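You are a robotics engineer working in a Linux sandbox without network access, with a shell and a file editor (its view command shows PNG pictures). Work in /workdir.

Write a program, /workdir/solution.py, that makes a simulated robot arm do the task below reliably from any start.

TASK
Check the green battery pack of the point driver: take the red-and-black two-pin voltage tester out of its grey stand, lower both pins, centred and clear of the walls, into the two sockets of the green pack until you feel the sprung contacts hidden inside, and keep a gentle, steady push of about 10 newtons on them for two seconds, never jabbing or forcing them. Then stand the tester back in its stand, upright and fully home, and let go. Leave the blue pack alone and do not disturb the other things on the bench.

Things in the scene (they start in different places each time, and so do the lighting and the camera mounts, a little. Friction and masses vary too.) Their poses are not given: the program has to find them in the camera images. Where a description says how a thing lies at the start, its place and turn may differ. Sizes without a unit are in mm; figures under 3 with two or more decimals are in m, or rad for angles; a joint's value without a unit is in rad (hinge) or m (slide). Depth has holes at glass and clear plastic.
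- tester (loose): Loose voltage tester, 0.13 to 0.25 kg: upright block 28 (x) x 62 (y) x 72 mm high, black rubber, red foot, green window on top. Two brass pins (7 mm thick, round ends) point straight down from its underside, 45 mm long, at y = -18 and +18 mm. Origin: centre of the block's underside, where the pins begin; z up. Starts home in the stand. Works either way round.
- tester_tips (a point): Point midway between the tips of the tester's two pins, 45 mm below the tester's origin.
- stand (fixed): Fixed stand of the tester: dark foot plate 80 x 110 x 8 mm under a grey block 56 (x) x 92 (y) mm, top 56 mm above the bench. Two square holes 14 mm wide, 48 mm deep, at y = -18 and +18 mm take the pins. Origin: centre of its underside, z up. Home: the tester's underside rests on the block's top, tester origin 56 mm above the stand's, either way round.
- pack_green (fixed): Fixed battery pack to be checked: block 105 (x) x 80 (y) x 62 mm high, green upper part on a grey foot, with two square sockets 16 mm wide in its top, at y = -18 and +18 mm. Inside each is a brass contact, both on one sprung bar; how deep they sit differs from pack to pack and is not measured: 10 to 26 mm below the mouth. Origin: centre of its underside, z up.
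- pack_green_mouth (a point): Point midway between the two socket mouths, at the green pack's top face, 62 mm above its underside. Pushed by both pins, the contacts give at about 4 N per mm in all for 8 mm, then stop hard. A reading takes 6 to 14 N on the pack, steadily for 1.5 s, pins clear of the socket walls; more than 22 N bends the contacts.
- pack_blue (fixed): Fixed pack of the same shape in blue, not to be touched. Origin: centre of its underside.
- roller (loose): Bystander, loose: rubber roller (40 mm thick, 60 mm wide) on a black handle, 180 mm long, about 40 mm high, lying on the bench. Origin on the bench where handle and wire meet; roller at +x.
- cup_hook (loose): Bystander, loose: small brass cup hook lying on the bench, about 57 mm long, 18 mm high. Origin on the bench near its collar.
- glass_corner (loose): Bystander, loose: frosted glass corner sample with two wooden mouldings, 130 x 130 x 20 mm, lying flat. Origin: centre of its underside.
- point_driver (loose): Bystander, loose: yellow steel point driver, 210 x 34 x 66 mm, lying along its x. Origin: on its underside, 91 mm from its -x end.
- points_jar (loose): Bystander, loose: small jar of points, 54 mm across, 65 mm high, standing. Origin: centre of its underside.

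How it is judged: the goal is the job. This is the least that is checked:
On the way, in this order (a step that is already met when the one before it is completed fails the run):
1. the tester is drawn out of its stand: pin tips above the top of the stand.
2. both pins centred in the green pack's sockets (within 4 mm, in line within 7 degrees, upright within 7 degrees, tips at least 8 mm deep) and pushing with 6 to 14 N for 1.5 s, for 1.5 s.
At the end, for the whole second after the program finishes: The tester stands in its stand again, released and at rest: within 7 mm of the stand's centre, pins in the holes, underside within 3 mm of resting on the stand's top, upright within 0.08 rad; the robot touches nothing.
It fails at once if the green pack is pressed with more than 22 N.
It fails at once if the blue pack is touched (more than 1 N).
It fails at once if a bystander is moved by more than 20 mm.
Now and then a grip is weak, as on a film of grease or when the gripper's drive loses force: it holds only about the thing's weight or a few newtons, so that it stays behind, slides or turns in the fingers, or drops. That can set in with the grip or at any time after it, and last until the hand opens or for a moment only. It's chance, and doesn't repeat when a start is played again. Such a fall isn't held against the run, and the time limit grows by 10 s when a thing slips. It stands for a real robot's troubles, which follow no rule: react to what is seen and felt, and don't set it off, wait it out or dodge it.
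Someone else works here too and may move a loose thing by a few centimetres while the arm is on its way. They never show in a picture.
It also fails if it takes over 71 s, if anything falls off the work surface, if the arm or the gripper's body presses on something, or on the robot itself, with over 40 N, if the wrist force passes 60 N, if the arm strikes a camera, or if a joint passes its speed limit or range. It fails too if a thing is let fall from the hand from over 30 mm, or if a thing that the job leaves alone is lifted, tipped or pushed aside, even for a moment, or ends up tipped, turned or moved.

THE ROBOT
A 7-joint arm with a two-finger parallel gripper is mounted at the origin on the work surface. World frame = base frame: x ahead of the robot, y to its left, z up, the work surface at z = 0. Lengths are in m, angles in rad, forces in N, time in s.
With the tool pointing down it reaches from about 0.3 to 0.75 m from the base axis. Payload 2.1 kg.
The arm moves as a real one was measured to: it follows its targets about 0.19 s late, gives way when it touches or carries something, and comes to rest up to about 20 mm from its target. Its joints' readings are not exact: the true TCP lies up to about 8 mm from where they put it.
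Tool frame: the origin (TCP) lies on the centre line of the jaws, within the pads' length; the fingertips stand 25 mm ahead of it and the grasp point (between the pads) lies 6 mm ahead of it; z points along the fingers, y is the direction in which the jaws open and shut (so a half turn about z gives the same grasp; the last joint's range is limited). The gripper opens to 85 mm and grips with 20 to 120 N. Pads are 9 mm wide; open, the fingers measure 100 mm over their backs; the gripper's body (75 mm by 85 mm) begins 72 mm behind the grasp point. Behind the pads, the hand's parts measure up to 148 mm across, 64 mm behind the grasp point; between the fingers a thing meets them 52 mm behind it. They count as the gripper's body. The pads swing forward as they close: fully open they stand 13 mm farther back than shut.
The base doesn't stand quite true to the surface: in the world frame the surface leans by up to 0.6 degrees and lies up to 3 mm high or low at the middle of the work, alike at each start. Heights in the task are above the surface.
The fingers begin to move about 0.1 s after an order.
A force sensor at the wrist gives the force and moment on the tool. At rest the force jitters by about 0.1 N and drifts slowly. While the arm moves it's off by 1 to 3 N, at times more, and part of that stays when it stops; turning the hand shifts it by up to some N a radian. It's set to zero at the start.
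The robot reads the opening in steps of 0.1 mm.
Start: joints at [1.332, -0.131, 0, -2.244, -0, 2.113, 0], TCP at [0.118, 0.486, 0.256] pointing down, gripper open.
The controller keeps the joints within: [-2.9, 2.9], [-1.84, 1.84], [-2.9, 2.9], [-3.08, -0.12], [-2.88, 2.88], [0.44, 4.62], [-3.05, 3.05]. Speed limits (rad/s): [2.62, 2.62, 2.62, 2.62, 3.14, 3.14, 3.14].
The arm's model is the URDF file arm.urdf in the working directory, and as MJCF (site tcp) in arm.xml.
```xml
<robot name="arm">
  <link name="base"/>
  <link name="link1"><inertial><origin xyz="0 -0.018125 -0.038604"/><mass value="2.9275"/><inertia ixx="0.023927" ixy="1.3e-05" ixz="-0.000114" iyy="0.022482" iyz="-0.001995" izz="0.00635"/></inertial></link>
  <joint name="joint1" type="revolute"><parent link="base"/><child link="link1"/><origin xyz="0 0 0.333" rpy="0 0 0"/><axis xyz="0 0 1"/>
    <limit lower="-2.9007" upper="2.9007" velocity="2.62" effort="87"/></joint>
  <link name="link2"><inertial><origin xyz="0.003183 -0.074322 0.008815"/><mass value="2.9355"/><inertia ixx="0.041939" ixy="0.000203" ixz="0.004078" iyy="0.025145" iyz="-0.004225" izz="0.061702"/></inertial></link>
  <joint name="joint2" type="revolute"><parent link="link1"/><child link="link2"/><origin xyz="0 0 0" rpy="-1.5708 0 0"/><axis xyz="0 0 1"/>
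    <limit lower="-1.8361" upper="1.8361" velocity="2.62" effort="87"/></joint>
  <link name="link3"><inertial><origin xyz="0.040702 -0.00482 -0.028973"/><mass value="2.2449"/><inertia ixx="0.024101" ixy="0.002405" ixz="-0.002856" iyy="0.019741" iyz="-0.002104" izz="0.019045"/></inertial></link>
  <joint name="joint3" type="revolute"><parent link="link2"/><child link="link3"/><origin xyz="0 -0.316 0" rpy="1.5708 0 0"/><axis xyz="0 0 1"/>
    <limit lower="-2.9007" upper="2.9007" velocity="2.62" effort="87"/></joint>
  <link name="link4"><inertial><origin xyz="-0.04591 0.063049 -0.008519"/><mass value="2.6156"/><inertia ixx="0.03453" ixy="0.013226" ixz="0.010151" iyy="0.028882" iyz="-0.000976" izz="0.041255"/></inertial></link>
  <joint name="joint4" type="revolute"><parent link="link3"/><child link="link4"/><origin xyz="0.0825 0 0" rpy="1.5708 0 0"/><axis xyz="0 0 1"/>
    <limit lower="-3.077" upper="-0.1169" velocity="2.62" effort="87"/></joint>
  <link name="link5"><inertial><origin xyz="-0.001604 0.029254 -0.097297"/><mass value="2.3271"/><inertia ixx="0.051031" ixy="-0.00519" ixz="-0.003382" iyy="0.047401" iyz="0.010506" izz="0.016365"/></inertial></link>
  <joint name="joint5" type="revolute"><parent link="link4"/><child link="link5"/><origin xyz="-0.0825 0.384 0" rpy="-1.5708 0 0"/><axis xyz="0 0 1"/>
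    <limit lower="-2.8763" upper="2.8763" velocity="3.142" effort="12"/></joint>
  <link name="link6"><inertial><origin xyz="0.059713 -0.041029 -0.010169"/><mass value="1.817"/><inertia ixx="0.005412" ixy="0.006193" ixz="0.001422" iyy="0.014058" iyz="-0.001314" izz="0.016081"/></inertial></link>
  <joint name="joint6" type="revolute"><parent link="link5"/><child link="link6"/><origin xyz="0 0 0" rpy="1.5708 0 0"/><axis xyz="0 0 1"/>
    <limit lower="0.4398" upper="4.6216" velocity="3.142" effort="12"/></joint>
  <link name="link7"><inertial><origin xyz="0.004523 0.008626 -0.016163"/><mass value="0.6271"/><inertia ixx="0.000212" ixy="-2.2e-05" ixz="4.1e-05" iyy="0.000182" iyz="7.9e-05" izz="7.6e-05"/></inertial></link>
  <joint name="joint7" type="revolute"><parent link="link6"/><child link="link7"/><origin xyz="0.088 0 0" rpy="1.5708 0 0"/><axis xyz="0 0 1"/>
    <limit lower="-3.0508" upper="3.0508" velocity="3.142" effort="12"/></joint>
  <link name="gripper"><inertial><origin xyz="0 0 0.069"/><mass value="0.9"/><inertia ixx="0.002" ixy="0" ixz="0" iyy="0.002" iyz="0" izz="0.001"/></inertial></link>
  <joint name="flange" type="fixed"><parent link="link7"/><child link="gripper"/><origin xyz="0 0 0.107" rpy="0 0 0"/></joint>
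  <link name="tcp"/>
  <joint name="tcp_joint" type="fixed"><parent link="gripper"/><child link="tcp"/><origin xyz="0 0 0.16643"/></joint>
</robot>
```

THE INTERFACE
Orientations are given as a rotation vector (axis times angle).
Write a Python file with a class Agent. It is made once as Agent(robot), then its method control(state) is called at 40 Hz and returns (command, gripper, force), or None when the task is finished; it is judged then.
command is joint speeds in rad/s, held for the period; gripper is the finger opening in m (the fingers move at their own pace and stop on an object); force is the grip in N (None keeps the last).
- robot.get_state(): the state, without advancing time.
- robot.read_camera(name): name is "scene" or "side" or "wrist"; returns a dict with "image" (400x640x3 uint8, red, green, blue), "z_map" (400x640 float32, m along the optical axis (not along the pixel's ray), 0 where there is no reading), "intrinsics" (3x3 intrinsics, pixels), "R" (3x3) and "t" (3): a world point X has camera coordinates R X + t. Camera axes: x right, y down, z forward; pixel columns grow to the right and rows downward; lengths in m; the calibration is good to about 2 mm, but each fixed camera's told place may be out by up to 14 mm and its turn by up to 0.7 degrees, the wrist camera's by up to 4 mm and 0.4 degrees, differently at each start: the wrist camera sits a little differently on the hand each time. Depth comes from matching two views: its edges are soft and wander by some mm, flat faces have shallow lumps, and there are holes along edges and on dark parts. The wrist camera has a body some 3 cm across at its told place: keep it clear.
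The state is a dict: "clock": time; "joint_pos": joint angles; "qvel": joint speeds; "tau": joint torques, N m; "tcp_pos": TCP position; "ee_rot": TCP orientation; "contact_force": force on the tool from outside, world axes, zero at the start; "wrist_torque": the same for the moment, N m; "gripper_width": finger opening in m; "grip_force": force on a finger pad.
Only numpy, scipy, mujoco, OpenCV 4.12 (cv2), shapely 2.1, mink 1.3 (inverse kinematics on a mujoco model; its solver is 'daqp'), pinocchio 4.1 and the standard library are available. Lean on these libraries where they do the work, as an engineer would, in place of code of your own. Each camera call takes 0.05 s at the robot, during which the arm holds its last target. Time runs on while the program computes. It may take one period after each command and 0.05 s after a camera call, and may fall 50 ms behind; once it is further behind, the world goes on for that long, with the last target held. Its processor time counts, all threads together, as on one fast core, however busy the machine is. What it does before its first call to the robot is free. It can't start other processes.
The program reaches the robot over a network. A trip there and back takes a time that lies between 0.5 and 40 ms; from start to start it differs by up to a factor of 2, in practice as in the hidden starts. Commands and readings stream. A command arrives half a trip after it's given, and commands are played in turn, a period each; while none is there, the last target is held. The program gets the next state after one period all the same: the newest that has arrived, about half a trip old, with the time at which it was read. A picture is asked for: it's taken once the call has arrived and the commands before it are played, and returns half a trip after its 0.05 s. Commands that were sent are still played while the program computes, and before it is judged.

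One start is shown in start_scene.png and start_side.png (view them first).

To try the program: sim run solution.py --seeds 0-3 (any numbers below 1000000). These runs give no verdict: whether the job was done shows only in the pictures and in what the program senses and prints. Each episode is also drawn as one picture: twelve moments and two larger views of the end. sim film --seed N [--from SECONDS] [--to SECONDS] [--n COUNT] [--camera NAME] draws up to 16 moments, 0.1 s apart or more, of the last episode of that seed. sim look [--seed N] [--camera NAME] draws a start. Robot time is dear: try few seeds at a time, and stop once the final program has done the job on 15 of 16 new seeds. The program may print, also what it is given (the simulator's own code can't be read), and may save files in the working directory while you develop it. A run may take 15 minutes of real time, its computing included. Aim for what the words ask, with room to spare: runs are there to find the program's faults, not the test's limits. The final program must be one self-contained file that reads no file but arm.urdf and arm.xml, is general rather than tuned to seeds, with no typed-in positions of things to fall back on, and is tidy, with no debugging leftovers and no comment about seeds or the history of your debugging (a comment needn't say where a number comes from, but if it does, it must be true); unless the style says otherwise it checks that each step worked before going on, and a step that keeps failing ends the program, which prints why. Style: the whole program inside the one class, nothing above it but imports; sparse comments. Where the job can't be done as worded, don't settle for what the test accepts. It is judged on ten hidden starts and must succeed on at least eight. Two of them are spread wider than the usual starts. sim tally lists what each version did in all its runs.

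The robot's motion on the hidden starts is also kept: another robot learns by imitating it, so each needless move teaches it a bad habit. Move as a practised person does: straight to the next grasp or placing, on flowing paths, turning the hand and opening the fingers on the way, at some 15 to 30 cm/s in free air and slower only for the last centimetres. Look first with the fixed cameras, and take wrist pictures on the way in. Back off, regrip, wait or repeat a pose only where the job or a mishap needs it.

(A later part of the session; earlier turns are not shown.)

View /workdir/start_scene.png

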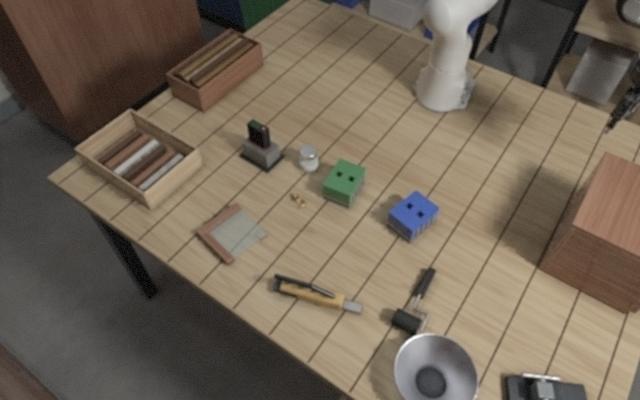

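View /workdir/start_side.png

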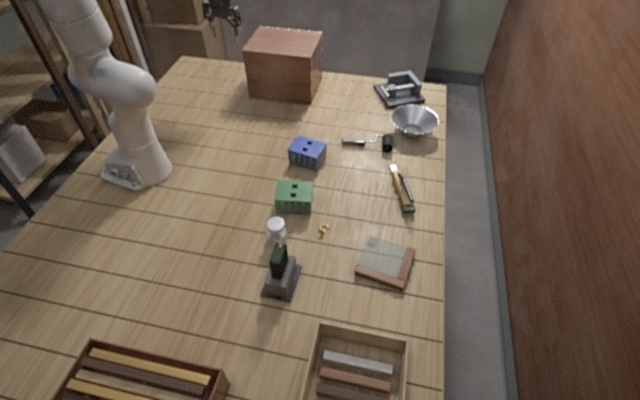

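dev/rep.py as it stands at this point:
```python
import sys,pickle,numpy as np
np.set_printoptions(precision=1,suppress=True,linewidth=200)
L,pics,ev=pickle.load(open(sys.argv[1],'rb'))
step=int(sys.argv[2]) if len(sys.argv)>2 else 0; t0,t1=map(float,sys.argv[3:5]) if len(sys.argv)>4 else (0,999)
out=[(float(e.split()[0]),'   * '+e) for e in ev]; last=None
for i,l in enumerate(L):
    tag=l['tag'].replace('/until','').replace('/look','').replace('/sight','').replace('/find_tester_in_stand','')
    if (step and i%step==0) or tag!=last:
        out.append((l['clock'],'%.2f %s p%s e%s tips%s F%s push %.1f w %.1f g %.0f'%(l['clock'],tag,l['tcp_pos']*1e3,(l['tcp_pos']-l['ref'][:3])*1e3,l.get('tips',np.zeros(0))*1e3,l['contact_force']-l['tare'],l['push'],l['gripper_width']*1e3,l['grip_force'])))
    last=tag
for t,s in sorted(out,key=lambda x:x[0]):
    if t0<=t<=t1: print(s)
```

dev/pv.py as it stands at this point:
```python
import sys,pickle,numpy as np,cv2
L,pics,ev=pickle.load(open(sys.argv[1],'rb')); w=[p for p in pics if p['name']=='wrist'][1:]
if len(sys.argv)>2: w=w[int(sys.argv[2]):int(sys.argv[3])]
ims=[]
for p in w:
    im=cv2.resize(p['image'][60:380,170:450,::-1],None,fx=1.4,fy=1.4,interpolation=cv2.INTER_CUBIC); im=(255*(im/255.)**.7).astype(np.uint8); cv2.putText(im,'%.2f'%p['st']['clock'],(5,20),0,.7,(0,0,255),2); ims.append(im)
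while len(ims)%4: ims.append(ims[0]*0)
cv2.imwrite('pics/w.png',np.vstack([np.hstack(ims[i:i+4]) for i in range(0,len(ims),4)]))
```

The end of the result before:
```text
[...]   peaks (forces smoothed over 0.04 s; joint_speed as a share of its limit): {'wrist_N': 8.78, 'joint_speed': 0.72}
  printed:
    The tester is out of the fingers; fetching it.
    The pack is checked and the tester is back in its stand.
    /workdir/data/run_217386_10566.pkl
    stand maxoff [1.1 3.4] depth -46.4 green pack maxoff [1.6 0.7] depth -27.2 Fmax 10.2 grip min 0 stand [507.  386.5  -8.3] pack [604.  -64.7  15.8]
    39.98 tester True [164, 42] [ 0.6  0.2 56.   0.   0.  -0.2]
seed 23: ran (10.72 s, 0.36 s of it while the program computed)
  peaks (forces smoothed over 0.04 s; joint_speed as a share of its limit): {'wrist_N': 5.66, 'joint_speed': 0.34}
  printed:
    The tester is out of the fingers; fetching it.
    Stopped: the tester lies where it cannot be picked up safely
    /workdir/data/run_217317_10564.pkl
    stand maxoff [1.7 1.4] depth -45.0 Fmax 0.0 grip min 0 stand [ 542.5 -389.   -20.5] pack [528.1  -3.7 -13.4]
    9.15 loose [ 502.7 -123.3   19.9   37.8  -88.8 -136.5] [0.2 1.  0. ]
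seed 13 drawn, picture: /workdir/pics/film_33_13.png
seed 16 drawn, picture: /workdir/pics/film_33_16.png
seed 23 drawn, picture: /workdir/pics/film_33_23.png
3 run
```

```bash
cd /workdir; python dev/rep.py data/run_217386_10566.pkl 0 6 27 | cut -c1-170; sim film --seed 16 --from 6 --to 24 --n 16 --camera side;  python dev/pv.py data/run_217386_10566.pkl 3 15; cp pics/w.png pics/w1.png; python - <<'E'
import pickle,cv2
L,p,e=pickle.load(open('data/run_217317_10564.pkl','rb')); cv2.imwrite('pics/w.png',p[-1]['image'][...,::-1])
E
```

View /workdir/pics/film_33_16.png

View /workdir/pics/w1.png

View /workdir/pics/w.png

```text
6.00 recover p[576.9  52.7 205.4] e[-4.1 29.3  1.1] tips[] F[ 1.6  1.4 -0.4] push 0.0 w 15.3 g 0
   * 6.62 site stand False [] [507.5 386.3   7.2   0.5  -1.1  -8.4] d [0. 0. 0.]
   * 6.62 tester False [] 
   * 6.72 change [690.  75.]
   * 8.07 site stand False [] [507.5 386.3   7.2   0.5  -1.1  -8.4] d [0. 0. 0.]
   * 8.07 site green pack True [62] [604.2 -62.3   8.6  -0.5  -1.1  15.8] d [2.8 4.2 8.6]
   * 8.07 loose [690.6 117.2  23.3  60.4  88.  -32.4] [-0. -1.  0.]
   * 8.07 plan [688.3  69.1  28.3] [-92.   43.9  -3.5] 0.085 -8.582876257294659 0.05595457299999973
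12.63 recover/close/wait p[687.9  68.4  29.7] e[-0.4 -0.7  1.4] tips[] F[-1.4  6.9  2.2] push 0.0 w 85.0 g 0
12.78 recover/close p[687.9  68.5  29.5] e[-0.4 -0.6  1.2] tips[] F[-1.   6.5  2.4] push 0.0 w 80.3 g 0
12.93 recover p[688.2  68.2  30.3] e[-0.1 -0.9  1.9] tips[146.4 191.8 -49.1] F[-0.5  7.5  1.8] push 0.0 w 59.4 g 67
14.48 recover/carry_to/wait p[689.8  68.9 171.6] e[  1.5  -0.2 -13.8] tips[150.4 183.2  94.4] F[-1.8  7.3  1.2] push 0.0 w 59.3 g 64
   * 14.54 held True jaw 0.2 [] [ -22.5    0.    37.  -179.   -45.4    1.6] [-54.5  -1.6  68.6]
15.14 recover/carry_to p[665.2 108.6 192.3] e[ 18.1 -28.    1.4] tips[ 187.7 -166.5  104.6] F[-2.1  5.4  1.4] push 0.0 w 57.0 g 127
15.17 recover/carry_to/wait p[662.5 113.1 192.4] e[ 20.9 -32.5   1.4] tips[ 173.3 -153.1  100. ] F[-2.7  6.5  2.3] push 0.0 w 57.0 g 127
   * 15.23 held True jaw 0.2 [] [-22.5  -0.2  37.3 179.9 -45.3   1.6] [-54.4  -1.1  69. ]
15.83 recover/carry_to p[590.  233.2 194.9] e[ 17.3 -23.7   2.3] tips[ 91.6 -75.5  71. ] F[-2.2  6.6 -2.4] push 0.0 w 57.0 g 127
   * 15.92 held True jaw 0.2 [] [-22.6  -0.5  37.4 179.5 -45.4   1.6] [-54.6  -1.   69. ]
16.57 recover/put_back/line_up p[476.9 370.8 178.1] e[-19.3 -10.8 -16.1] tips[-35.7   0.   27. ] F[-5.4  5.9 -3.4] push 0.0 w 57.0 g 127
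   * 16.62 held True jaw 0.2 [] [-22.6  -0.   37.3 178.3 -45.5   1.3] [-54.7   0.6  68.9]
   * 16.62 site stand True [116] [503.  386.7   7.5   0.9  -0.8  -8.7] d [-4.5  0.4  0.3] tips [-35.7   0.   27. ]
17.10 recover/put_back/lower_into/wait p[488.7 386.7 174.9] e[-1.   1.3 11.2] tips[-0.3  1.5 20.3] F[-1.4  2.5 -3.2] push 0.0 w 57.0 g 127
   * 17.17 held True jaw 0.2 [] [-22.8   0.3  37.4 178.6 -45.6   1.5] [-55.    0.5  68.9]
   * 17.17 site stand True [152] [500.5 387.9   6.1   0.9  -0.5  -7.8] d [-2.5  1.1 -1.4] tips [-0.3  1.5 20.3]
17.32 recover/put_back/lower_into p[490.2 385.9 166. ] e[ 1.  -0.   2.7] tips[ 2.1  0.5 16.6] F[-0.   0.  -0.1] push 0.0 w 57.0 g 127
19.09 recover/put_back/open p[488.5 387.4 103.1] e[0.3 0.4 5.2] tips[  0.1  -3.4 -45.7] F[-1.2 -0.   1.1] push 0.0 w 57.0 g 128
   * 19.15 held True jaw 0.2 [] [ -23.     5.9   37.3 -179.8  -45.8    1.2] [-55.3   5.1  68.6]
   * 19.15 site stand True [110] [499.9 386.5   5.4   0.8  -0.3  -8. ] d [-0.6 -1.3 -0.7] tips [  0.1  -3.4 -45.7]
19.35 recover/put_back p[488.6 387.3 102.1] e[0.4 0.3 4.6] tips[] F[-0.2  0.1  1.6] push 0.0 w 69.2 g 0
20.15 recover/put_back/confirm_home p[448.1 392.4 140.2] e[3.  1.2 1. ] tips[] F[-0.5  0.1  1.6] push 0.0 w 85.0 g 0
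20.18 recover p[447.8 392.3 140.4] e[2.6 1.1 1.3] tips[] F[-0.5  0.5  1.5] push 0.0 w 85.0 g 0
   * 20.23 site stand True [116] [499.8 387.2   5.3   0.9  -0.3  -8.2] d [-0.1  0.7 -0.1]
   * 20.23 tester True [116, 30] [ -1.6   1.7  56.    0.    0.  -12.3]
21.66 reach p[449.1 388.  228.9] e[ 3.9 -3.1 -3.5] tips[] F[-1.2  1.6  3.4] push 0.0 w 85.0 g 0
22.88 reach/confirm_home p[483.2 386.4 243.8] e[-4.9 -0.4  3.8] tips[] F[ 0.8 -1.9  3.2] push 0.0 w 60.0 g 0
22.91 reach p[484.2 386.3 243.8] e[-6.9 -0.2  3.8] tips[] F[ 1.  -2.1  3.4] push 0.0 w 60.0 g 0
   * 22.98 site stand True [113] [508.5 385.8   7.5   0.5  -1.1  -8.5] d [ 8.7 -1.4  2.2]
   * 22.98 tester True [113, 27] [ 0.2  0.6 56.  -0.   0.  -0.2]
23.68 close p[502.9 386.6 192.3] e[-0.7  0.9 31.4] tips[] F[ 2.3 -3.   3.2] push 0.0 w 60.0 g 0
   * 23.73 site stand True [176] [507.4 386.2   7.3   0.5  -1.1  -8.4] d [-1.1  0.4 -0.2]
   * 23.73 tester True [176, 39] [-0.2  0.8 56.   0.   0.   0.1]
24.26 close/wait p[506.3 387.2 119.1] e[1.3 0.7 5.7] tips[] F[ 1.8 -2.4  2.9] push 0.0 w 60.0 g 0
24.41 close p[506.3 387.2 116.7] e[1.3 0.7 3.4] tips[] F[ 1.6 -2.3  2.8] push 0.0 w 55.3 g 0
24.61 draw_out p[505.9 387.  116. ] e[0.9 0.5 2.8] tips[  0.7   0.8 -45. ] F[-1.3 -4.2 10.7] push 0.0 w 26.4 g 59
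   * 25.24 held False jaw 0.2 [58] [ -1.   -0.5  53.6 179.8  -0.8  89.9] [-1.2 -1.1 98.6]
25.39 carry_to/wait p[506.2 386.9 164.7] e[  1.2   0.4 -13.8] tips[0.7 0.9 2.8] F[ 1.  -2.6  1.8] push 0.0 w 26.2 g 59
25.99 carry_to p[520.6 324.6 205.6] e[-6.5 42.7  2.2] tips[ 25.2 -58.4  43.8] F[ 1.3 -2.7  1.8] push 0.0 w 26.2 g 59
26.02 carry_to/wait p[522.1 317.7 205.7] e[-7.9 49.8  2.2] tips[ 33.4 -80.5  44.3] F[ 1.5 -2.6  1.7] push 0.0 w 26.2 g 59
   * 26.07 held False jaw 0.2 [45] [ -0.9  -0.7  53.5 179.9  -1.   90. ] [-1.  -1.5 98.5]
26.68 carry_to p[561.2 133.4 208.4] e[-5.8 40.5  2.9] tips[ 15.4 197.5  40.9] F[ 1.9 -0.5  1.1] push 0.0 w 26.2 g 59
   * 26.76 held False jaw 0.2 [44] [ -0.9  -0.6  53.5 179.9  -0.9  89.9] [-0.9 -1.3 98.5]
picture: /workdir/pics/part_1_16.png
```

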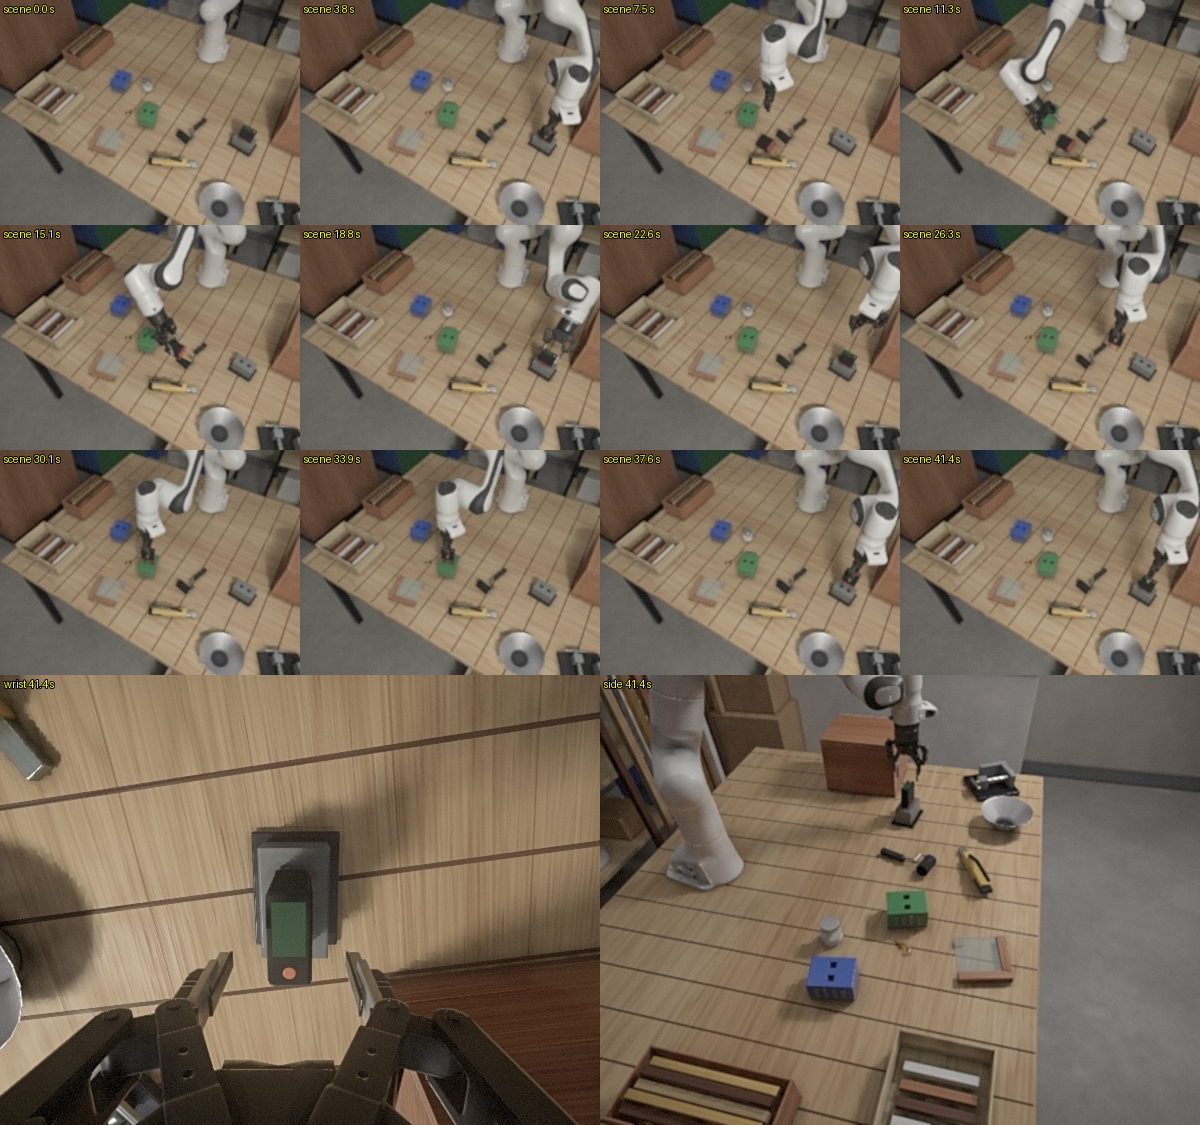

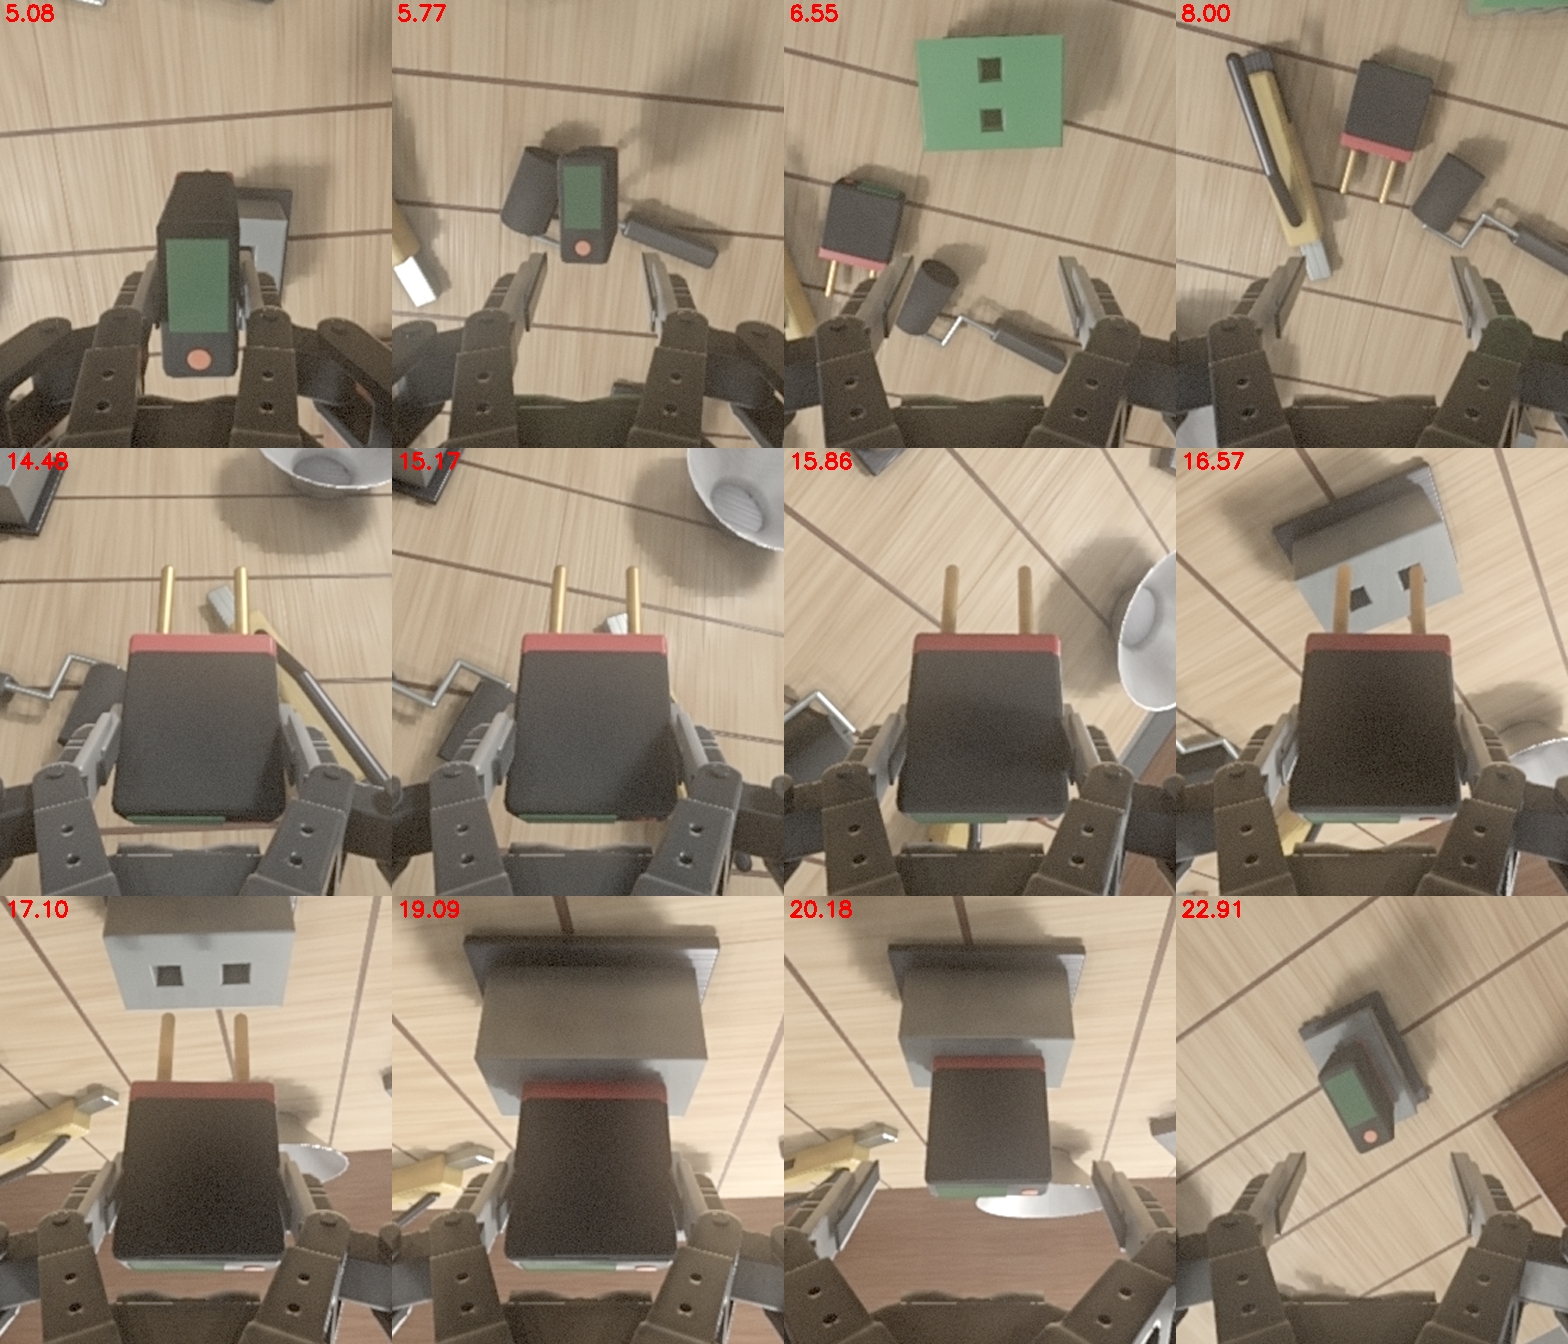

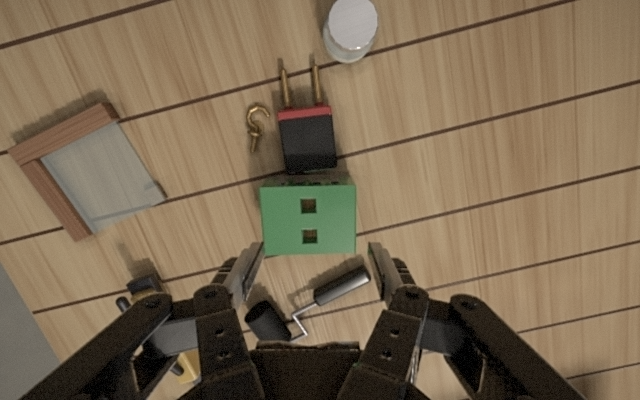

